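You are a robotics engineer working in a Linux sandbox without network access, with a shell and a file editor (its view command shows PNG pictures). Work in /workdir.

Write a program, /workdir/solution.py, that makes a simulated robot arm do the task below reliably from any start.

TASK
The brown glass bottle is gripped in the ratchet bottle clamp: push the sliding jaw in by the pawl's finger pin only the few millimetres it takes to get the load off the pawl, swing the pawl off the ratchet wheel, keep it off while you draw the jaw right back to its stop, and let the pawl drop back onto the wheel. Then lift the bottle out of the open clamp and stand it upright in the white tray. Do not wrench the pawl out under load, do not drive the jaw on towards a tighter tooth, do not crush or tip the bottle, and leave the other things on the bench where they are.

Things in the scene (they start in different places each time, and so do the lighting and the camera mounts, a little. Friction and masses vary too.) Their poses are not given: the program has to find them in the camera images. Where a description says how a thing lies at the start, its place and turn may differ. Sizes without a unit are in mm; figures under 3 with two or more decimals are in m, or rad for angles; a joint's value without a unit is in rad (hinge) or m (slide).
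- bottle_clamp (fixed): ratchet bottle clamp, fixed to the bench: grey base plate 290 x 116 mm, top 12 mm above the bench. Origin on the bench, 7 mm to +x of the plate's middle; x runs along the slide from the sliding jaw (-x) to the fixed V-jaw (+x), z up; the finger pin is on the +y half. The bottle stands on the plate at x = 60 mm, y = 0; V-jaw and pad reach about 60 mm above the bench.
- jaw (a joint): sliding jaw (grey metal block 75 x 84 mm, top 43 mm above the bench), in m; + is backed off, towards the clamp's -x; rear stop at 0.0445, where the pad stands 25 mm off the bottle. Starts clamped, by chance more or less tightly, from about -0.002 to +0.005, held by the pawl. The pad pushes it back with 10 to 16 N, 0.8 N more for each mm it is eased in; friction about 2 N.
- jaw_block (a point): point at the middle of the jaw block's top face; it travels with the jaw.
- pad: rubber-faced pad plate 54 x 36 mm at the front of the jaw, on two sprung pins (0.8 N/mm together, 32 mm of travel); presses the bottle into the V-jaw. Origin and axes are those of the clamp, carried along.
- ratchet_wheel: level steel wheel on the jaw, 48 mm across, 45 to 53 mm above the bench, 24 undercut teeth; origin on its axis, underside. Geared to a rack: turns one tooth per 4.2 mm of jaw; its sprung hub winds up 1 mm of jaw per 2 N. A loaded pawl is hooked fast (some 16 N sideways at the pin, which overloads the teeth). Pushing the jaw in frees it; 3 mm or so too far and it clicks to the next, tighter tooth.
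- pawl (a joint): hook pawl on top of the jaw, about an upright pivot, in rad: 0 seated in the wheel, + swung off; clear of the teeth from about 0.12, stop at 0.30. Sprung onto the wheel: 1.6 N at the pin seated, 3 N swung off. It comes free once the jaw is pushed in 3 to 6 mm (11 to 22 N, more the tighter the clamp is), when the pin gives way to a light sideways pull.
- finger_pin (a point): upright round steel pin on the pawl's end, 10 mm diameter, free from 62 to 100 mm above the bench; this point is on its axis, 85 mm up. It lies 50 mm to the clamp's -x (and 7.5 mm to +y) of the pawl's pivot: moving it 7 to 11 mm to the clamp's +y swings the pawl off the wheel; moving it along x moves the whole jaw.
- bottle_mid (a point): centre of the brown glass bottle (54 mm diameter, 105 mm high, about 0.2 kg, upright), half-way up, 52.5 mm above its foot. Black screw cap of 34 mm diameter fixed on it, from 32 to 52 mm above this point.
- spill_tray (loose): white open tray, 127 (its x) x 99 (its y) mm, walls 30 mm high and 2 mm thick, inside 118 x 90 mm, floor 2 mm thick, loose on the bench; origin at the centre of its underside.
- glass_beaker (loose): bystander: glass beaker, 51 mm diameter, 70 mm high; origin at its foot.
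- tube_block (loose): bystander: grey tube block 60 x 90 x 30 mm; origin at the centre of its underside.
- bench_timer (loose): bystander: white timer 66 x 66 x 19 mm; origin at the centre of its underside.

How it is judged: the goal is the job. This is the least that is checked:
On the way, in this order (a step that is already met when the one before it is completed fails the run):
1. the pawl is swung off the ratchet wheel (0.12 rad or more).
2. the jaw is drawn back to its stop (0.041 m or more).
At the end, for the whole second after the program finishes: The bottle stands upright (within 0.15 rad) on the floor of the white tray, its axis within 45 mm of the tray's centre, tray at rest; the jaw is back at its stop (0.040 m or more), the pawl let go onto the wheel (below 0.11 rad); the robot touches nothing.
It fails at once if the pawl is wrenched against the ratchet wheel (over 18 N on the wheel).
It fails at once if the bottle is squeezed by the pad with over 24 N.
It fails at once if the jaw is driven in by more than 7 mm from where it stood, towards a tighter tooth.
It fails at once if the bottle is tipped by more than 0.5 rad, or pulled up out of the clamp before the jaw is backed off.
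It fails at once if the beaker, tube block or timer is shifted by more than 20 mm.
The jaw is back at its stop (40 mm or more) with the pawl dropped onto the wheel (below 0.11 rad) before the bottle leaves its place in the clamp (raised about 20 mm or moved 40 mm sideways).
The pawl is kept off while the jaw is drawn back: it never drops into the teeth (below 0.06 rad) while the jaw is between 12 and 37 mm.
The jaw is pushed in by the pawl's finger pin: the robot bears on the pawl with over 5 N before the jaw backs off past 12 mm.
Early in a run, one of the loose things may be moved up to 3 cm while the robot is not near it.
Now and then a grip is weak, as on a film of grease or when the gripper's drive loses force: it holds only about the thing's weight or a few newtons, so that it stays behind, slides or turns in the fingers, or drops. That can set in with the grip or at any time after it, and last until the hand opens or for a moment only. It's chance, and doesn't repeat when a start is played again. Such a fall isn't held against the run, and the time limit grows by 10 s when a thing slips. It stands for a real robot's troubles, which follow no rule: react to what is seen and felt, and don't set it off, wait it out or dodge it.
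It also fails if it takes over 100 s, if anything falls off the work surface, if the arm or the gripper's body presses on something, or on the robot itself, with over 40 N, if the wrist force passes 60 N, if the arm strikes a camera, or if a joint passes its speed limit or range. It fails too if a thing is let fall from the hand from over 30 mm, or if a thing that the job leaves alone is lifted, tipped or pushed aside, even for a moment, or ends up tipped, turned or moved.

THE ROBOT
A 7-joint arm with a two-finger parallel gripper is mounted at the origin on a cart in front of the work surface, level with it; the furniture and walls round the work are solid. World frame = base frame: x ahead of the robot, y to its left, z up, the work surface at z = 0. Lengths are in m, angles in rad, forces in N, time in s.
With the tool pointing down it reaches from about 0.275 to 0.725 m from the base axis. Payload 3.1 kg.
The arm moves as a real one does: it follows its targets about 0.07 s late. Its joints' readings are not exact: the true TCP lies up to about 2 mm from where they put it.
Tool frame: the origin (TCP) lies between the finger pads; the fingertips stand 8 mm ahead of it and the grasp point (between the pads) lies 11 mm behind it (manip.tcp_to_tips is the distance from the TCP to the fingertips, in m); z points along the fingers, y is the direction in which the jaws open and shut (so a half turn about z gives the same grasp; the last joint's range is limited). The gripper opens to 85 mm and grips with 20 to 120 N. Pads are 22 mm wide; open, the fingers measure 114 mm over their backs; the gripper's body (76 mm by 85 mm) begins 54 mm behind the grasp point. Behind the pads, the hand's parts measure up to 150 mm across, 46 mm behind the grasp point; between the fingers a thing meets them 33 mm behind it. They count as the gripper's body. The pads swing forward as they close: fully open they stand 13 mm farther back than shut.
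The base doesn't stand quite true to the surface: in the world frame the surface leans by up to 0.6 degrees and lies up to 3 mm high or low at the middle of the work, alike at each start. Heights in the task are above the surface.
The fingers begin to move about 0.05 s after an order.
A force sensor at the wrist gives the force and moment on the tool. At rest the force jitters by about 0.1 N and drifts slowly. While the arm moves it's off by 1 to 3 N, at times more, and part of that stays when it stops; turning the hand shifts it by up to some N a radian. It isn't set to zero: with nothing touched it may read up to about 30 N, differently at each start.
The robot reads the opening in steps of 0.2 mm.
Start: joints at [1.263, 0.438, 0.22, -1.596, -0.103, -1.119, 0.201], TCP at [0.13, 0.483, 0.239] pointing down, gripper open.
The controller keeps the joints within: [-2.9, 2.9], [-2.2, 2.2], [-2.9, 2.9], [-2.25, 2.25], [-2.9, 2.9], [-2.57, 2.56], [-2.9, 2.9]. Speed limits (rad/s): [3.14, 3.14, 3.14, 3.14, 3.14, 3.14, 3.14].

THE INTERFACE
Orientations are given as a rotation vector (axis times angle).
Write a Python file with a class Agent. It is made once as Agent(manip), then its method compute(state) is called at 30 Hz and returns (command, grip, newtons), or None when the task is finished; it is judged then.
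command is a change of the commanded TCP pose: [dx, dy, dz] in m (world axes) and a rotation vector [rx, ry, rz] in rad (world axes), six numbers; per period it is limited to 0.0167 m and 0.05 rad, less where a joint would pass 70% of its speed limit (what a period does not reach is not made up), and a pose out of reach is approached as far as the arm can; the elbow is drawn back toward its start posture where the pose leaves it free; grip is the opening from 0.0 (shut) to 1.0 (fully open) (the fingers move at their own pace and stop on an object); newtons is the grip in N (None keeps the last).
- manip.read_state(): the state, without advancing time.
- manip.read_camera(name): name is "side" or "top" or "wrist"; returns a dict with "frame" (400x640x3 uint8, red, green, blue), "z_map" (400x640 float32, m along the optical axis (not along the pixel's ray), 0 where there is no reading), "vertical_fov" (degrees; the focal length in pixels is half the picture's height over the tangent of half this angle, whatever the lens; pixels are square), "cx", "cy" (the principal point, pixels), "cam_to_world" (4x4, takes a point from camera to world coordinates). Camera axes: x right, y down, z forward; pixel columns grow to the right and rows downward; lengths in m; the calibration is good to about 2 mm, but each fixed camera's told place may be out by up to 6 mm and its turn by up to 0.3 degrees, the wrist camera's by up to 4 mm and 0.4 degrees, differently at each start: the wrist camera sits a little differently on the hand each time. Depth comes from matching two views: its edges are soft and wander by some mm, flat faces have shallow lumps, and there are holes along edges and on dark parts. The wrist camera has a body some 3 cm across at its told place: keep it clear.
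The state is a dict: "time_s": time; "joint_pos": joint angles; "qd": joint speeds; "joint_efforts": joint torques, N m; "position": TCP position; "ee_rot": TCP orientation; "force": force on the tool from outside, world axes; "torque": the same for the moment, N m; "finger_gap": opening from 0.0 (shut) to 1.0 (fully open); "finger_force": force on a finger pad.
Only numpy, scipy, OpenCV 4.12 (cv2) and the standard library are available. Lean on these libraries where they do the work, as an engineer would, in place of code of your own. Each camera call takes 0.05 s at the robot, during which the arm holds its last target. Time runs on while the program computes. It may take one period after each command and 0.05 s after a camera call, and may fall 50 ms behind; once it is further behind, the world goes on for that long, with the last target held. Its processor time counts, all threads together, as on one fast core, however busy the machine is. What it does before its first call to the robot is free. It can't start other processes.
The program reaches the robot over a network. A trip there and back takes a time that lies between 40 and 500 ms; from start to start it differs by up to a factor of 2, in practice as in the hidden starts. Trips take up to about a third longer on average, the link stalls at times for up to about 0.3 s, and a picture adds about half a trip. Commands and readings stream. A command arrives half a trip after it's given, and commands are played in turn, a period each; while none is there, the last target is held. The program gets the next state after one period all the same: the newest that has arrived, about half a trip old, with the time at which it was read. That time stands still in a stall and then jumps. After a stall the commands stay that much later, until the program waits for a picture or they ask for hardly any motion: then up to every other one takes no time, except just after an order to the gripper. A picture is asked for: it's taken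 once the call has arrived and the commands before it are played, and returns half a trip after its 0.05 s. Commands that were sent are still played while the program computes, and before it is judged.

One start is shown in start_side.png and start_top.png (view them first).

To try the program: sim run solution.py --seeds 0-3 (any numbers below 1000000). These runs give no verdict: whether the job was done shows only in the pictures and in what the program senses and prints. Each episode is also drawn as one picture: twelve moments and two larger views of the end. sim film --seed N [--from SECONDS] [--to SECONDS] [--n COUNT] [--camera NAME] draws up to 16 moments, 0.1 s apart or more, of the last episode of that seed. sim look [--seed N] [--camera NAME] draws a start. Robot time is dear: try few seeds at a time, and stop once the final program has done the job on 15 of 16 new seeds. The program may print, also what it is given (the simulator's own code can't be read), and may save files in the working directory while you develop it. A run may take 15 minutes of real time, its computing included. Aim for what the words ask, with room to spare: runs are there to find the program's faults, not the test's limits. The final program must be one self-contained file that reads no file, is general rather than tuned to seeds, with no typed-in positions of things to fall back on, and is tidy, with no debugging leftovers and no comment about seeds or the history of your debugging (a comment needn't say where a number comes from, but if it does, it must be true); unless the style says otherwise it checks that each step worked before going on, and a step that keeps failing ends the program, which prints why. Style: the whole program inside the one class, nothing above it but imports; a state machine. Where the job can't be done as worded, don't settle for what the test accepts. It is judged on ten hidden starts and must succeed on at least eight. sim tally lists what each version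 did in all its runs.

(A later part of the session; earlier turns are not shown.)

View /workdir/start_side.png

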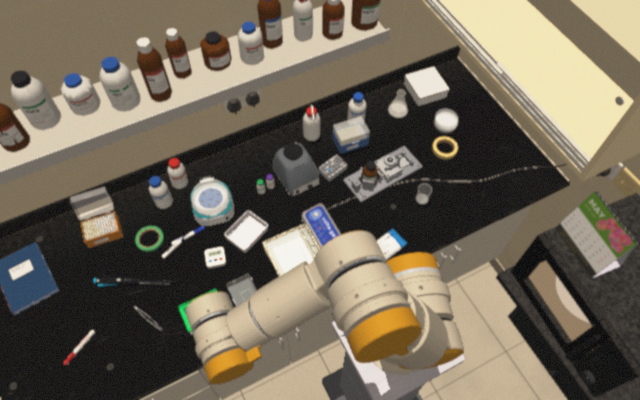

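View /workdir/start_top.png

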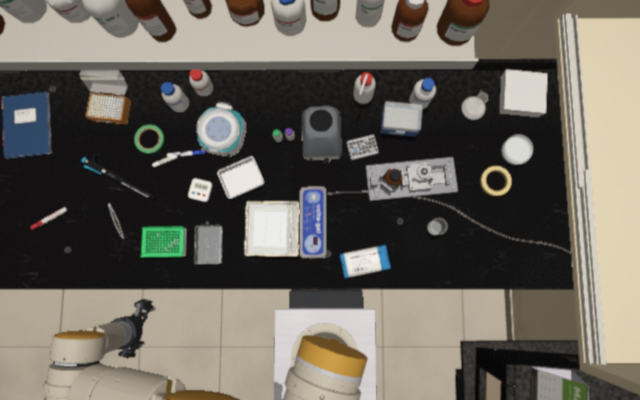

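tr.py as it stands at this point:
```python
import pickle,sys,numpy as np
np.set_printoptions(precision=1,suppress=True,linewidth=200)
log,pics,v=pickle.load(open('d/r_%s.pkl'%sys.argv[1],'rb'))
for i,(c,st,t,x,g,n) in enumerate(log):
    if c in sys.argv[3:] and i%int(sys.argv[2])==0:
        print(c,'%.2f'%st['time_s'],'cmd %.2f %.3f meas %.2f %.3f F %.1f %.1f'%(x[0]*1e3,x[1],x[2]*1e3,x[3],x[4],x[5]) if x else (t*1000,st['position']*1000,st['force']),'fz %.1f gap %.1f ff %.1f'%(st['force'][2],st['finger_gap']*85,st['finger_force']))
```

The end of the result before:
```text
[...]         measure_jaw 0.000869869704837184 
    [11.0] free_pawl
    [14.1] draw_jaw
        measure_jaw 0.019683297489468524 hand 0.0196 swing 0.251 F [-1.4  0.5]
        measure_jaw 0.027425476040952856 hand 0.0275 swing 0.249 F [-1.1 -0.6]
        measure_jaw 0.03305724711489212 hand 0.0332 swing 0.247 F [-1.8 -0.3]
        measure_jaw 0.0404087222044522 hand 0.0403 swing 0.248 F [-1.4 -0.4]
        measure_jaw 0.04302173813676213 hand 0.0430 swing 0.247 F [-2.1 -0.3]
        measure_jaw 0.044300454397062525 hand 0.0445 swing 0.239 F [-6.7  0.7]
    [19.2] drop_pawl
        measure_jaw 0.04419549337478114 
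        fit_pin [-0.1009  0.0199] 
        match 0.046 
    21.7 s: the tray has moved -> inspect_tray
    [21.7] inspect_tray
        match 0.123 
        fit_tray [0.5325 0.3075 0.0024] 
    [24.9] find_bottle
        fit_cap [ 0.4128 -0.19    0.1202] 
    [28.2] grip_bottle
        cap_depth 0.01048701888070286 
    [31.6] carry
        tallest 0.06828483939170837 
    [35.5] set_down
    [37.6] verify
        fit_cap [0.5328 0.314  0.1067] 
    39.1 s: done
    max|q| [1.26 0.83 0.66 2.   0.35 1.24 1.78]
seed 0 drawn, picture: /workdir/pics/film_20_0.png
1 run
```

```bash
cd /workdir; python3 tr.py 4458597 3 free_pawl draw_jaw drop_pawl | tail -n +20;  python3 tr.py 4458597 2 set_down; python3 tr.py 4458597 3 grip_bottle
```

View /workdir/pics/film_20_0.png

```text
free_pawl 12.97 cmd 4.20 0.049 meas 2.54 0.027 F 9.1 2.1 fz -14.9 gap 8.7 ff 51.1
free_pawl 13.07 cmd 4.35 0.050 meas 2.65 0.030 F 9.2 2.2 fz -15.0 gap 8.7 ff 51.1
free_pawl 13.18 cmd 4.50 0.068 meas 2.75 0.032 F 9.3 2.0 fz -14.9 gap 8.7 ff 51.1
free_pawl 13.28 cmd 4.65 0.087 meas 2.84 0.036 F 9.6 1.7 fz -15.0 gap 8.7 ff 51.1
free_pawl 13.38 cmd 4.80 0.110 meas 2.86 0.046 F 9.3 0.9 fz -12.5 gap 8.7 ff 51.4
free_pawl 13.47 cmd 4.95 0.135 meas 2.75 0.060 F 6.8 0.6 fz -11.5 gap 8.7 ff 51.5
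free_pawl 13.57 cmd 5.05 0.158 meas 2.54 0.087 F 3.8 1.5 fz -11.2 gap 8.7 ff 51.6
free_pawl 13.68 cmd 5.05 0.181 meas 1.95 0.135 F 7.5 -1.4 fz -11.2 gap 8.7 ff 51.7
free_pawl 13.78 cmd 4.88 0.193 meas 0.88 0.172 F 10.8 -1.4 fz -12.5 gap 8.7 ff 51.6
free_pawl 13.88 cmd 4.48 0.220 meas 0.78 0.195 F 11.3 -2.0 fz -12.4 gap 8.7 ff 51.6
free_pawl 13.97 cmd 4.13 0.245 meas 0.69 0.210 F 11.0 -2.4 fz -11.0 gap 8.7 ff 51.6
draw_jaw 14.07 cmd 3.90 0.250 meas 0.40 0.237 F 10.3 -2.2 fz -11.5 gap 8.7 ff 51.7
draw_jaw 14.18 cmd 1.66 0.250 meas 0.00 0.262 F 10.0 -2.2 fz -11.2 gap 8.7 ff 51.7
draw_jaw 14.28 cmd -2.73 0.250 meas -0.15 0.272 F 10.4 -2.0 fz -12.9 gap 8.7 ff 51.5
draw_jaw 14.38 cmd -8.23 0.250 meas -0.32 0.273 F 9.7 -2.0 fz -12.0 gap 8.7 ff 51.6
draw_jaw 14.47 cmd -13.49 0.250 meas -2.48 0.275 F 5.1 -0.3 fz -8.2 gap 8.7 ff 52.1
draw_jaw 14.57 cmd -17.26 0.250 meas -6.31 0.259 F 0.6 0.3 fz -16.4 gap 8.7 ff 51.1
draw_jaw 14.68 cmd -18.63 0.250 meas -10.64 0.251 F -2.9 1.3 fz -29.5 gap 8.7 ff 49.4
draw_jaw 14.97 cmd -18.63 0.250 meas -16.56 0.248 F -3.0 0.8 fz -21.2 gap 8.7 ff 50.4
draw_jaw 15.26 cmd -19.45 0.250 meas -18.72 0.247 F -1.2 0.1 fz -17.1 gap 8.7 ff 50.9
draw_jaw 15.36 cmd -22.74 0.250 meas -18.71 0.244 F -0.4 -0.8 fz -17.0 gap 8.7 ff 51.0
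draw_jaw 15.46 cmd -25.42 0.250 meas -18.81 0.242 F -1.6 -0.5 fz -14.3 gap 8.7 ff 51.2
draw_jaw 15.56 cmd -25.63 0.250 meas -21.16 0.243 F -4.0 0.0 fz -10.4 gap 8.7 ff 51.8
draw_jaw 15.84 cmd -25.84 0.250 meas -26.62 0.249 F -1.1 -0.6 fz -9.8 gap 8.7 ff 51.8
draw_jaw 16.13 cmd -28.52 0.250 meas -26.46 0.242 F 1.2 -2.1 fz -8.5 gap 8.7 ff 52.0
draw_jaw 16.23 cmd -31.81 0.250 meas -26.47 0.241 F 1.1 -2.1 fz -8.3 gap 8.7 ff 52.0
draw_jaw 16.33 cmd -32.63 0.250 meas -27.07 0.243 F -3.0 -0.3 fz -6.1 gap 8.7 ff 52.4
draw_jaw 16.62 cmd -32.63 0.250 meas -32.36 0.247 F -2.3 -0.1 fz -7.2 gap 8.7 ff 52.2
draw_jaw 16.90 cmd -33.45 0.250 meas -32.37 0.245 F -1.7 -0.5 fz -5.7 gap 8.7 ff 52.4
draw_jaw 17.00 cmd -36.74 0.250 meas -32.37 0.242 F -1.2 -1.0 fz -5.5 gap 8.7 ff 52.4
draw_jaw 17.10 cmd -39.42 0.250 meas -32.59 0.242 F -2.7 -0.5 fz -4.2 gap 8.7 ff 52.6
draw_jaw 17.20 cmd -39.63 0.250 meas -34.91 0.244 F -3.9 0.2 fz -7.1 gap 8.7 ff 52.4
draw_jaw 17.49 cmd -39.72 0.250 meas -39.42 0.248 F -1.4 -0.4 fz -6.2 gap 8.7 ff 52.3
draw_jaw 17.77 cmd -40.87 0.250 meas -39.40 0.244 F -1.0 -1.3 fz -5.7 gap 8.7 ff 52.4
draw_jaw 17.88 cmd -42.28 0.250 meas -39.42 0.243 F -1.3 -1.3 fz -5.6 gap 8.7 ff 52.5
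draw_jaw 17.98 cmd -42.63 0.250 meas -39.83 0.244 F -2.8 -0.5 fz -3.8 gap 8.7 ff 52.7
draw_jaw 18.26 cmd -42.63 0.250 meas -42.14 0.247 F -2.4 -0.3 fz -5.8 gap 8.7 ff 52.4
draw_jaw 18.54 cmd -42.98 0.250 meas -42.15 0.245 F -2.1 -0.4 fz -4.4 gap 8.7 ff 52.6
draw_jaw 18.64 cmd -44.39 0.250 meas -42.16 0.243 F -2.0 -0.9 fz -4.3 gap 8.7 ff 52.6
draw_jaw 18.74 cmd -45.54 0.250 meas -42.27 0.242 F -2.5 -0.8 fz -3.4 gap 8.7 ff 52.7
draw_jaw 18.84 cmd -45.63 0.250 meas -43.35 0.246 F -3.3 -0.2 fz -5.0 gap 8.7 ff 52.6
draw_jaw 19.13 cmd -45.63 0.250 meas -43.68 0.239 F -6.6 0.6 fz -4.4 gap 8.7 ff 52.6
drop_pawl 19.42 cmd -45.60 0.238 meas -43.67 0.235 F -6.6 0.1 fz -3.6 gap 8.7 ff 52.7
drop_pawl 19.52 cmd -45.51 0.205 meas -43.68 0.235 F -6.5 -0.2 fz -3.3 gap 8.7 ff 52.7
drop_pawl 19.62 cmd -45.38 0.160 meas -43.69 0.222 F -7.0 -0.1 fz -1.0 gap 8.7 ff 53.0
drop_pawl 19.72 cmd -45.26 0.115 meas -43.75 0.193 F -6.7 -0.2 fz 4.6 gap 8.7 ff 53.7
drop_pawl 19.82 cmd -45.16 0.082 meas -43.81 0.152 F -6.5 -0.0 fz 10.4 gap 8.7 ff 54.4
drop_pawl 19.92 cmd -45.13 0.070 meas -43.83 0.108 F -6.9 -0.8 fz 14.7 gap 8.7 ff 55.0
drop_pawl 20.02 cmd -45.13 0.070 meas -43.89 0.086 F -8.2 -1.9 fz 14.9 gap 8.7 ff 55.2
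drop_pawl 20.12 cmd -45.13 0.070 meas -43.84 0.058 F -6.6 0.0 fz 7.7 gap 9.7 ff 12.9
drop_pawl 20.22 cmd -45.13 0.070 meas -44.06 0.087 F -0.1 1.4 fz -15.7 gap 16.1 ff 0.8
drop_pawl 20.32 cmd -45.13 0.070 meas -43.86 0.081 F -0.2 -0.1 fz -14.5 gap 23.0 ff 0.0
drop_pawl 20.61 cmd -45.13 0.070 meas -44.31 0.088 F -0.1 -0.2 fz -14.5 gap 34.9 ff 0.0
drop_pawl 20.71 cmd -45.13 0.070 meas -44.91 0.095 F -0.2 0.1 fz -14.5 gap 34.9 ff 0.0
drop_pawl 20.99 cmd -45.13 0.070 meas -45.36 0.091 F -0.2 -0.2 fz -14.5 gap 34.9 ff 0.0
drop_pawl 21.09 cmd -45.13 0.070 meas -45.59 0.085 F -0.2 -0.1 fz -14.4 gap 34.9 ff 0.0
drop_pawl 21.19 cmd -45.13 0.070 meas -45.46 0.082 F -0.2 0.1 fz -15.0 gap 34.9 ff 0.0
drop_pawl 21.29 cmd -45.13 0.070 meas -45.84 0.106 F -0.4 0.2 fz -15.9 gap 34.9 ff 0.0
drop_pawl 21.39 cmd -45.13 0.070 meas -45.87 0.097 F -0.2 -0.3 fz -15.1 gap 34.9 ff 0.0
drop_pawl 21.49 cmd -45.13 0.070 meas -45.72 0.084 F -0.4 -0.4 fz -14.8 gap 34.9 ff 0.0
drop_pawl 21.59 cmd -45.13 0.070 meas -45.88 0.076 F -0.4 -0.9 fz -14.3 gap 34.9 ff 0.0
set_down 35.53 (array([530.2, 306.4, 102.5]), array([531.3, 306.1, 106.3]), array([  5.4,   5.8, -16.6])) fz -16.6 gap 32.5 ff 50.2
set_down 35.60 (array([530.2, 306.4, 101.8]), array([530.5, 305.8, 106.1]), array([  4.9,   6. , -17. ])) fz -17.0 gap 32.5 ff 50.2
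set_down 35.67 (array([530.2, 306.4, 101.2]), array([530.4, 306. , 106.4]), array([  5.1,   6.2, -16.7])) fz -16.7 gap 32.5 ff 50.2
set_down 35.73 (array([530.2, 306.4, 100.5]), array([531.2, 306.7, 106.9]), array([  5. ,   6.4, -16.5])) fz -16.5 gap 32.5 ff 50.2
set_down 35.80 (array([530.2, 306.4,  99.8]), array([531.8, 307.2, 106.9]), array([  5.3,   6.2, -16.4])) fz -16.4 gap 32.5 ff 50.2
set_down 35.87 (array([530.2, 306.4,  99.2]), array([531.5, 307.1, 105.8]), array([  5. ,   6.4, -16.8])) fz -16.8 gap 32.5 ff 50.2
set_down 35.93 (array([530.2, 306.4,  98.5]), array([531.3, 307.1, 104.7]), array([  4.9,   6.1, -16.7])) fz -16.7 gap 32.5 ff 50.2
set_down 36.00 (array([530.2, 306.4,  97.8]), array([531.2, 307.1, 103.7]), array([  5.2,   6.2, -16.3])) fz -16.3 gap 32.5 ff 50.2
set_down 36.07 (array([530.2, 306.4,  97.2]), array([531.2, 307.1, 102.9]), array([  5.5,   6.4, -16.5])) fz -16.5 gap 32.5 ff 50.2
set_down 36.13 (array([530.2, 306.4,  96.5]), array([531.3, 307.2, 102.2]), array([  5.1,   6.1, -16.6])) fz -16.6 gap 32.5 ff 50.2
set_down 36.20 (array([530.2, 306.4,  95.8]), array([531.3, 307.2, 101.5]), array([  5.2,   6.1, -16.6])) fz -16.6 gap 32.5 ff 50.2
set_down 36.27 (array([530.2, 306.4,  95.2]), array([531.3, 307.2, 100.9]), array([  5. ,   6.2, -16.8])) fz -16.8 gap 32.5 ff 50.2
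set_down 36.33 (array([530.2, 306.4,  94.5]), array([531.3, 307.2, 100.2]), array([  5.1,   6.2, -16.8])) fz -16.8 gap 32.5 ff 50.2
set_down 36.40 (array([530.2, 306.4,  93.8]), array([531.3, 307.2,  99.5]), array([  5.1,   6.4, -17. ])) fz -17.0 gap 32.5 ff 50.2
set_down 36.47 (array([530.2, 306.4,  93.2]), array([531.3, 307.2,  98.8]), array([  5.1,   6.3, -16.8])) fz -16.8 gap 32.5 ff 50.2
set_down 36.53 (array([530.2, 306.4,  92.5]), array([531.3, 307.2,  98.2]), array([  5.6,   6.1, -16.7])) fz -16.7 gap 32.5 ff 50.2
set_down 36.60 (array([530.2, 306.4,  91.8]), array([531.3, 307.2,  97.5]), array([  5.2,   6.5, -16.7])) fz -16.7 gap 32.5 ff 50.2
set_down 36.67 (array([530.2, 306.4,  91.2]), array([531.3, 307.2,  96.8]), array([  5. ,   6.2, -16.9])) fz -16.9 gap 32.5 ff 50.2
set_down 36.73 (array([530.2, 306.4,  90.8]), array([531.5, 307.1,  96.6]), array([  3.9,   6.1, -11.1])) fz -11.1 gap 32.5 ff 50.6
set_down 36.80 (array([530.2, 306.4,  90.8]), array([531.7, 307.1,  96.5]), array([ 2.3,  5.6, -3.5])) fz -3.5 gap 32.5 ff 51.4
set_down 36.87 (array([530.2, 306.4,  90.8]), array([531.8, 307.1,  96.4]), array([0.7, 5.3, 2.3])) fz 2.3 gap 32.5 ff 51.9
set_down 36.93 (array([530.2, 306.4,  90.8]), array([532.2, 307.6,  95.7]), array([  6.5,   7.8, -14.2])) fz -14.2 gap 35.7 ff 0.0
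set_down 37.00 (array([530.2, 306.4,  90.8]), array([531.5, 307.4,  94.7]), array([  5.3,   6.2, -14.6])) fz -14.6 gap 40.4 ff 0.0
set_down 37.07 (array([530.2, 306.4,  90.8]), array([531.5, 307.4,  94.7]), array([  5.2,   6.2, -14.2])) fz -14.2 gap 45.1 ff 0.0
set_down 37.32 (array([530.2, 306.4,  90.8]), array([531.5, 307.4,  94.7]), array([  5.2,   6. , -14.3])) fz -14.3 gap 55.0 ff 0.0
set_down 37.38 (array([530.2, 306.4,  90.8]), array([531.5, 307.3,  94.7]), array([  5.3,   5.9, -14.2])) fz -14.2 gap 55.0 ff 0.0
set_down 37.45 (array([530.2, 306.4,  90.8]), array([531.5, 307.3,  94.7]), array([  5.2,   6.2, -14.3])) fz -14.3 gap 55.0 ff 0.0
set_down 37.52 (array([530.2, 306.4,  90.8]), array([531.4, 307.2,  94.7]), array([  5.1,   5.8, -14.3])) fz -14.3 gap 55.0 ff 0.0
grip_bottle 28.21 (array([ 417.3, -172.8,  166.4]), array([ 419.8, -171.5,  170.5]), array([  3.8,   6.3, -14.3])) fz -14.3 gap 60.0 ff 0.0
grip_bottle 28.49 (array([ 416.1, -176. ,  161. ]), array([ 418.8, -171.5,  169.6]), array([  4.1,   5.7, -14.4])) fz -14.4 gap 60.0 ff 0.0
grip_bottle 28.59 (array([ 414. , -181.8,  151.4]), array([ 418.3, -171.9,  169.8]), array([  3.9,   6.2, -14. ])) fz -14.0 gap 60.0 ff 0.0
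grip_bottle 28.69 (array([ 411.8, -187.6,  141.8]), array([ 418.6, -175.6,  166.7]), array([  4.3,   6.5, -13.2])) fz -13.2 gap 60.0 ff 0.0
grip_bottle 28.79 (array([ 410.6, -190.9,  136.4]), array([ 416. , -182.1,  156.8]), array([  3.6,   5.4, -14.1])) fz -14.1 gap 60.0 ff 0.0
grip_bottle 28.89 (array([ 410.5, -191.1,  134.3]), array([ 411.9, -188. ,  145.1]), array([  3.7,   5.3, -14.9])) fz -14.9 gap 60.0 ff 0.0
grip_bottle 28.99 (array([ 410.5, -191.1,  126.4]), array([ 410., -191.,  139.]), array([  3.9,   5.4, -15.1])) fz -15.1 gap 60.0 ff 0.0
grip_bottle 29.09 (array([ 410.5, -191.1,  115.7]), array([ 412.2, -191.2,  138.2]), array([  4.5,   5.7, -13. ])) fz -13.0 gap 60.0 ff 0.0
grip_bottle 29.19 (array([ 410.5, -191.1,  107.8]), array([ 413.4, -190.7,  130.5]), array([  4.2,   5.2, -13.4])) fz -13.4 gap 60.0 ff 0.0
grip_bottle 29.29 (array([ 410.5, -191.1,  106. ]), array([ 411.6, -189.9,  118.1]), array([  3.3,   5.5, -14.4])) fz -14.4 gap 60.0 ff 0.0
grip_bottle 29.57 (array([ 410.5, -191.1,  106. ]), array([ 410.4, -189.9,  108.1]), array([  3.2,   6.2, -14.8])) fz -14.8 gap 60.0 ff 0.0
grip_bottle 29.68 (array([ 410.5, -191.1,  106. ]), array([ 410.8, -190. ,  108.4]), array([  3.9,   5.9, -14.3])) fz -14.3 gap 60.0 ff 0.0
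grip_bottle 29.96 (array([ 410.5, -191.1,  106. ]), array([ 411.4, -190.3,  109.2]), array([  3.9,   6.1, -14.4])) fz -14.4 gap 45.6 ff 0.0
grip_bottle 30.06 (array([ 410.5, -191.1,  106. ]), array([ 411.9, -190.4,  109.7]), array([  4.4,   5.6, -15.6])) fz -15.6 gap 33.5 ff 20.2
grip_bottle 30.15 (array([ 410.5, -191.1,  106. ]), array([ 411.8, -190.4,  109.7]), array([  4.8,   5.2, -15.7])) fz -15.7 gap 33.5 ff 20.3
grip_bottle 30.15 (array([ 410.5, -191.1,  106. ]), array([ 411.8, -190.4,  109.7]), array([  4.8,   5.2, -15.7])) fz -15.7 gap 33.5 ff 20.3
grip_bottle 30.36 (array([ 410.5, -191.1,  106. ]), array([ 411.7, -190.3,  109.7]), array([  4.8,   5.3, -16.8])) fz -16.8 gap 33.5 ff 20.2
grip_bottle 30.46 (array([ 410.5, -191.1,  106. ]), array([ 411.7, -190.3,  109.7]), array([  4.8,   5.3, -16.5])) fz -16.5 gap 33.5 ff 20.2
grip_bottle 30.92 (array([ 410.5, -191.1,  106. ]), array([ 411.5, -190.4,  109.9]), array([  4.4,   5.2, -15.7])) fz -15.7 gap 32.5 ff 49.8
grip_bottle 31.02 (array([ 410.5, -191.1,  106.5]), array([ 411.6, -190.4,  109.9]), array([  4.2,   5.3, -14.9])) fz -14.9 gap 32.5 ff 49.9
grip_bottle 31.12 (array([ 410.5, -191.1,  112. ]), array([ 411.6, -190.4,  109.9]), array([  4.7,   4.9, -15.3])) fz -15.3 gap 32.5 ff 50.0
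grip_bottle 31.22 (array([ 410.5, -191.1,  117.6]), array([ 411.7, -190.2,  110.2]), array([  3.9,   5.3, -17.8])) fz -17.8 gap 32.5 ff 50.0
grip_bottle 31.32 (array([ 410.5, -191.1,  118. ]), array([ 411.2, -190. ,  115.2]), array([  5.8,   4.3, -18.4])) fz -18.4 gap 32.5 ff 49.9
```

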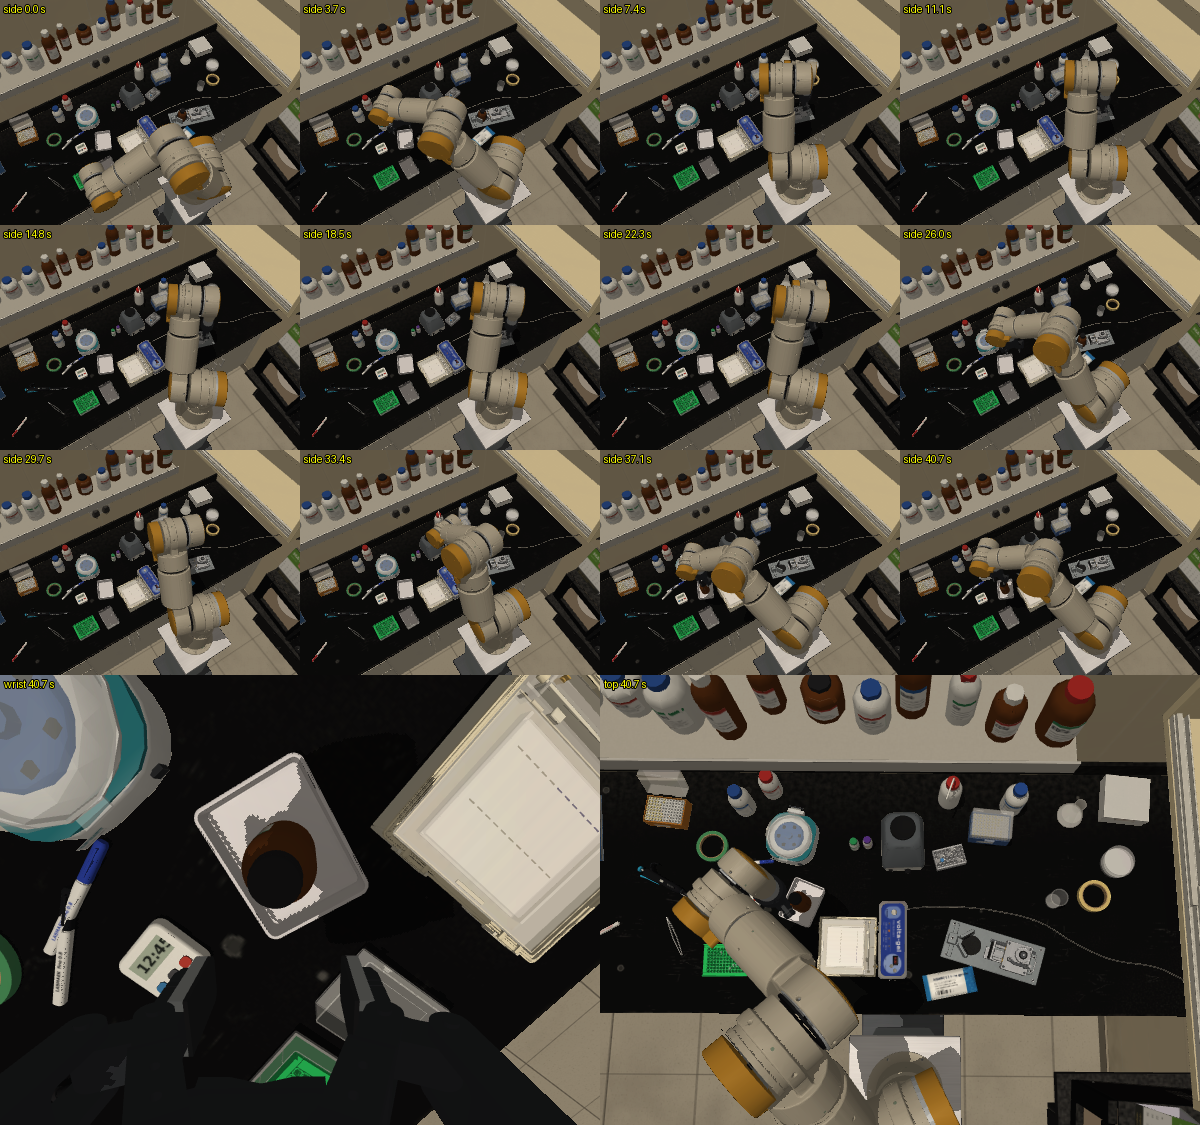

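```bash
cd /workdir; cat > tr.py <<'E'
import pickle,sys,numpy as np
np.set_printoptions(precision=1,suppress=True,linewidth=200)
log,pics,v=pickle.load(open('d/r_%s.pkl'%sys.argv[1],'rb'))
k=[i for i,l in enumerate(log) if l[0]=='grip_pin' and l[4]==0.014][-2];T0=np.mean([l[1]['torque'][2] for l in log[k-5:k]])
for i,(c,st,t,x,g,n) in enumerate(log):
    if c in sys.argv[3:] and i%int(sys.argv[2])==0:
        print(c,'%.2f'%st['time_s'],'cmd %.2f %.3f meas %.2f %.3f F %.1f %.1f'%(x[0]*1e3,x[1],x[2]*1e3,x[3],x[4],x[5]) if x else (t*1000,st['position']*1000,st['force']),'twistN %.1f fz %.1f gap %.1f ff %.1f'%((st['torque'][2]-T0)/.05,st['force'][2]-v['force_zero'][2],st['finger_gap']*85,st['finger_force']))
E
python3 tr.py 4458597 3 free_pawl draw_jaw | head -60;  python3 tr.py 4458597 6 grip_pin | tail -12
```

```text
free_pawl 11.07 cmd 0.30 0.004 meas -0.00 0.000 F 0.4 -1.4 twistN 0.4 fz 4.0 gap 8.7 ff 51.7
free_pawl 11.18 cmd 0.60 0.008 meas -0.01 0.000 F 0.6 -1.5 twistN 0.4 fz 4.3 gap 8.7 ff 51.8
free_pawl 11.28 cmd 0.90 0.012 meas 0.04 0.001 F 1.6 -1.2 twistN 0.7 fz 3.4 gap 8.7 ff 51.7
free_pawl 11.38 cmd 1.20 0.016 meas 0.10 0.002 F 3.5 -0.5 twistN 1.4 fz 2.4 gap 8.7 ff 51.5
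free_pawl 11.47 cmd 1.50 0.020 meas 0.35 0.003 F 4.8 0.5 twistN 1.8 fz 1.5 gap 8.7 ff 51.5
free_pawl 11.57 cmd 1.80 0.023 meas 0.69 0.004 F 5.4 1.1 twistN 2.1 fz 1.6 gap 8.7 ff 51.4
free_pawl 11.68 cmd 2.10 0.026 meas 0.92 0.005 F 6.0 1.4 twistN 2.4 fz 1.3 gap 8.7 ff 51.4
free_pawl 11.78 cmd 2.40 0.028 meas 1.13 0.005 F 6.4 1.9 twistN 2.5 fz 1.0 gap 8.7 ff 51.3
free_pawl 11.88 cmd 2.55 0.030 meas 1.34 0.006 F 6.9 2.1 twistN 3.0 fz 0.2 gap 8.7 ff 51.2
free_pawl 11.97 cmd 2.70 0.031 meas 1.54 0.007 F 7.2 2.6 twistN 3.3 fz -0.1 gap 8.7 ff 51.2
free_pawl 12.07 cmd 2.85 0.033 meas 1.67 0.008 F 7.5 2.6 twistN 3.1 fz -0.2 gap 8.7 ff 51.2
free_pawl 12.18 cmd 3.00 0.034 meas 1.76 0.010 F 7.7 2.6 twistN 3.3 fz -0.2 gap 8.7 ff 51.2
free_pawl 12.28 cmd 3.15 0.036 meas 1.85 0.011 F 7.8 2.4 twistN 2.9 fz -0.3 gap 8.7 ff 51.2
free_pawl 12.38 cmd 3.30 0.038 meas 1.95 0.013 F 7.9 2.2 twistN 3.1 fz -0.3 gap 8.7 ff 51.1
free_pawl 12.47 cmd 3.45 0.039 meas 2.05 0.015 F 8.0 2.0 twistN 3.0 fz -0.1 gap 8.7 ff 51.1
free_pawl 12.57 cmd 3.60 0.041 meas 2.15 0.017 F 8.1 2.3 twistN 2.7 fz -0.2 gap 8.7 ff 51.1
free_pawl 12.68 cmd 3.75 0.043 meas 2.25 0.020 F 8.4 2.2 twistN 2.5 fz -0.5 gap 8.7 ff 51.1
free_pawl 12.78 cmd 3.90 0.045 meas 2.35 0.022 F 8.6 2.2 twistN 2.6 fz -0.5 gap 8.7 ff 51.1
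free_pawl 12.88 cmd 4.05 0.047 meas 2.45 0.025 F 8.6 2.1 twistN 2.5 fz -0.4 gap 8.7 ff 51.1
free_pawl 12.97 cmd 4.20 0.049 meas 2.54 0.027 F 9.1 2.1 twistN 2.4 fz -0.5 gap 8.7 ff 51.1
free_pawl 13.07 cmd 4.35 0.050 meas 2.65 0.030 F 9.2 2.2 twistN 2.4 fz -0.6 gap 8.7 ff 51.1
free_pawl 13.18 cmd 4.50 0.068 meas 2.75 0.032 F 9.3 2.0 twistN 2.5 fz -0.5 gap 8.7 ff 51.1
free_pawl 13.28 cmd 4.65 0.087 meas 2.84 0.036 F 9.6 1.7 twistN 2.8 fz -0.6 gap 8.7 ff 51.1
free_pawl 13.38 cmd 4.80 0.110 meas 2.86 0.046 F 9.3 0.9 twistN 3.7 fz 1.9 gap 8.7 ff 51.4
free_pawl 13.47 cmd 4.95 0.135 meas 2.75 0.060 F 6.8 0.6 twistN 3.8 fz 2.9 gap 8.7 ff 51.5
free_pawl 13.57 cmd 5.05 0.158 meas 2.54 0.087 F 3.8 1.5 twistN 3.8 fz 3.2 gap 8.7 ff 51.6
free_pawl 13.68 cmd 5.05 0.181 meas 1.95 0.135 F 7.5 -1.4 twistN 0.6 fz 3.2 gap 8.7 ff 51.7
free_pawl 13.78 cmd 4.88 0.193 meas 0.88 0.172 F 10.8 -1.4 twistN 0.8 fz 1.9 gap 8.7 ff 51.6
free_pawl 13.88 cmd 4.48 0.220 meas 0.78 0.195 F 11.3 -2.0 twistN 0.3 fz 2.0 gap 8.7 ff 51.6
free_pawl 13.97 cmd 4.13 0.245 meas 0.69 0.210 F 11.0 -2.4 twistN 1.2 fz 3.5 gap 8.7 ff 51.6
draw_jaw 14.07 cmd 3.90 0.250 meas 0.40 0.237 F 10.3 -2.2 twistN 0.9 fz 2.9 gap 8.7 ff 51.7
draw_jaw 14.18 cmd 1.66 0.250 meas 0.00 0.262 F 10.0 -2.2 twistN 0.6 fz 3.2 gap 8.7 ff 51.7
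draw_jaw 14.28 cmd -2.73 0.250 meas -0.15 0.272 F 10.4 -2.0 twistN 0.4 fz 1.5 gap 8.7 ff 51.5
draw_jaw 14.38 cmd -8.23 0.250 meas -0.32 0.273 F 9.7 -2.0 twistN 0.8 fz 2.4 gap 8.7 ff 51.6
draw_jaw 14.47 cmd -13.49 0.250 meas -2.48 0.275 F 5.1 -0.3 twistN 0.8 fz 6.2 gap 8.7 ff 52.1
draw_jaw 14.57 cmd -17.26 0.250 meas -6.31 0.259 F 0.6 0.3 twistN 1.5 fz -2.0 gap 8.7 ff 51.1
draw_jaw 14.68 cmd -18.63 0.250 meas -10.64 0.251 F -2.9 1.3 twistN 1.9 fz -15.1 gap 8.7 ff 49.4
draw_jaw 14.97 cmd -18.63 0.250 meas -16.56 0.248 F -3.0 0.8 twistN 2.2 fz -6.8 gap 8.7 ff 50.4
draw_jaw 15.26 cmd -19.45 0.250 meas -18.72 0.247 F -1.2 0.1 twistN 3.2 fz -2.6 gap 8.7 ff 50.9
draw_jaw 15.36 cmd -22.74 0.250 meas -18.71 0.244 F -0.4 -0.8 twistN 2.9 fz -2.6 gap 8.7 ff 51.0
draw_jaw 15.46 cmd -25.42 0.250 meas -18.81 0.242 F -1.6 -0.5 twistN 3.0 fz 0.1 gap 8.7 ff 51.2
draw_jaw 15.56 cmd -25.63 0.250 meas -21.16 0.243 F -4.0 0.0 twistN 3.2 fz 4.0 gap 8.7 ff 51.8
draw_jaw 15.84 cmd -25.84 0.250 meas -26.62 0.249 F -1.1 -0.6 twistN 2.9 fz 4.6 gap 8.7 ff 51.8
draw_jaw 16.13 cmd -28.52 0.250 meas -26.46 0.242 F 1.2 -2.1 twistN 3.5 fz 6.0 gap 8.7 ff 52.0
draw_jaw 16.23 cmd -31.81 0.250 meas -26.47 0.241 F 1.1 -2.1 twistN 3.8 fz 6.1 gap 8.7 ff 52.0
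draw_jaw 16.33 cmd -32.63 0.250 meas -27.07 0.243 F -3.0 -0.3 twistN 2.6 fz 8.3 gap 8.7 ff 52.4
draw_jaw 16.62 cmd -32.63 0.250 meas -32.36 0.247 F -2.3 -0.1 twistN 2.8 fz 7.2 gap 8.7 ff 52.2
draw_jaw 16.90 cmd -33.45 0.250 meas -32.37 0.245 F -1.7 -0.5 twistN 3.8 fz 8.8 gap 8.7 ff 52.4
draw_jaw 17.00 cmd -36.74 0.250 meas -32.37 0.242 F -1.2 -1.0 twistN 3.6 fz 8.9 gap 8.7 ff 52.4
draw_jaw 17.10 cmd -39.42 0.250 meas -32.59 0.242 F -2.7 -0.5 twistN 3.1 fz 10.2 gap 8.7 ff 52.6
draw_jaw 17.20 cmd -39.63 0.250 meas -34.91 0.244 F -3.9 0.2 twistN 3.2 fz 7.3 gap 8.7 ff 52.4
draw_jaw 17.49 cmd -39.72 0.250 meas -39.42 0.248 F -1.4 -0.4 twistN 2.9 fz 8.2 gap 8.7 ff 52.3
draw_jaw 17.77 cmd -40.87 0.250 meas -39.40 0.244 F -1.0 -1.3 twistN 3.4 fz 8.8 gap 8.7 ff 52.4
draw_jaw 17.88 cmd -42.28 0.250 meas -39.42 0.243 F -1.3 -1.3 twistN 3.1 fz 8.8 gap 8.7 ff 52.5
draw_jaw 17.98 cmd -42.63 0.250 meas -39.83 0.244 F -2.8 -0.5 twistN 3.0 fz 10.6 gap 8.7 ff 52.7
draw_jaw 18.26 cmd -42.63 0.250 meas -42.14 0.247 F -2.4 -0.3 twistN 2.9 fz 8.6 gap 8.7 ff 52.4
draw_jaw 18.54 cmd -42.98 0.250 meas -42.15 0.245 F -2.1 -0.4 twistN 3.5 fz 10.0 gap 8.7 ff 52.6
draw_jaw 18.64 cmd -44.39 0.250 meas -42.16 0.243 F -2.0 -0.9 twistN 3.7 fz 10.2 gap 8.7 ff 52.6
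draw_jaw 18.74 cmd -45.54 0.250 meas -42.27 0.242 F -2.5 -0.8 twistN 3.6 fz 11.0 gap 8.7 ff 52.7
draw_jaw 18.84 cmd -45.63 0.250 meas -43.35 0.246 F -3.3 -0.2 twistN 3.2 fz 9.5 gap 8.7 ff 52.6
grip_pin 7.92 (array([ 359.8, -302.3,  110.3]), array([ 361.1, -301.1,  127.9]), array([  3.9,   6.6, -13.9])) twistN 0.2 fz 0.5 gap 34.9 ff 0.0
grip_pin 8.12 (array([ 359.7, -302.4,   84.7]), array([ 363.4, -303.1,  116.5]), array([  3.6,   5.8, -13.1])) twistN 0.1 fz 1.3 gap 34.9 ff 0.0
grip_pin 8.32 (array([ 359.6, -302.5,   77.8]), array([ 361.2, -301.7,   88.5]), array([  4. ,   4.7, -14.5])) twistN 0.1 fz -0.1 gap 34.9 ff 0.0
grip_pin 8.72 (array([ 359.7, -302.5,   77.8]), array([ 360.7, -301.8,   81.4]), array([  3.9,   5.8, -13.9])) twistN 0.0 fz 0.5 gap 34.9 ff 0.0
grip_pin 9.28 (array([ 360. , -302.5,   77.8]), array([ 360.9, -301.6,   81.5]), array([  3.8,   5.8, -14.1])) twistN 0.2 fz 0.3 gap 13.9 ff 0.0
grip_pin 9.48 (array([ 360. , -302.5,   77.8]), array([ 361.1, -301.9,   81.6]), array([  4. ,   5.7, -14.4])) twistN 0.2 fz 0.0 gap 13.9 ff 0.0
grip_pin 9.68 (array([ 360. , -302.5,   77.8]), array([ 361.1, -301.8,   81.6]), array([  4. ,   5.6, -14.5])) twistN -0.0 fz -0.0 gap 13.9 ff 0.0
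grip_pin 9.88 (array([ 360. , -302.5,   77.8]), array([ 361.1, -301.8,   81.6]), array([  4. ,   5.5, -14.5])) twistN -0.1 fz -0.0 gap 13.9 ff 0.0
grip_pin 10.08 (array([ 360. , -302.5,   77.8]), array([ 361.1, -301.8,   81.6]), array([  4. ,   5.7, -14.4])) twistN -0.1 fz -0.0 gap 12.1 ff 0.0
grip_pin 10.28 (array([ 360. , -302.5,   77.8]), array([ 361. , -301.7,   81.6]), array([  3.7,   5.7, -14.1])) twistN 0.1 fz 0.3 gap 10.2 ff 1.0
grip_pin 10.68 (array([ 360. , -302.5,   77.8]), array([ 361.1, -301.9,   81.8]), array([  2.7,   5.9, -12. ])) twistN 0.3 fz 2.4 gap 8.7 ff 51.7
grip_pin 10.88 (array([ 360. , -302.5,   77.8]), array([ 361.1, -301.9,   81.7]), array([  2.8,   5.6, -10.8])) twistN 0.4 fz 3.7 gap 8.7 ff 51.7
```

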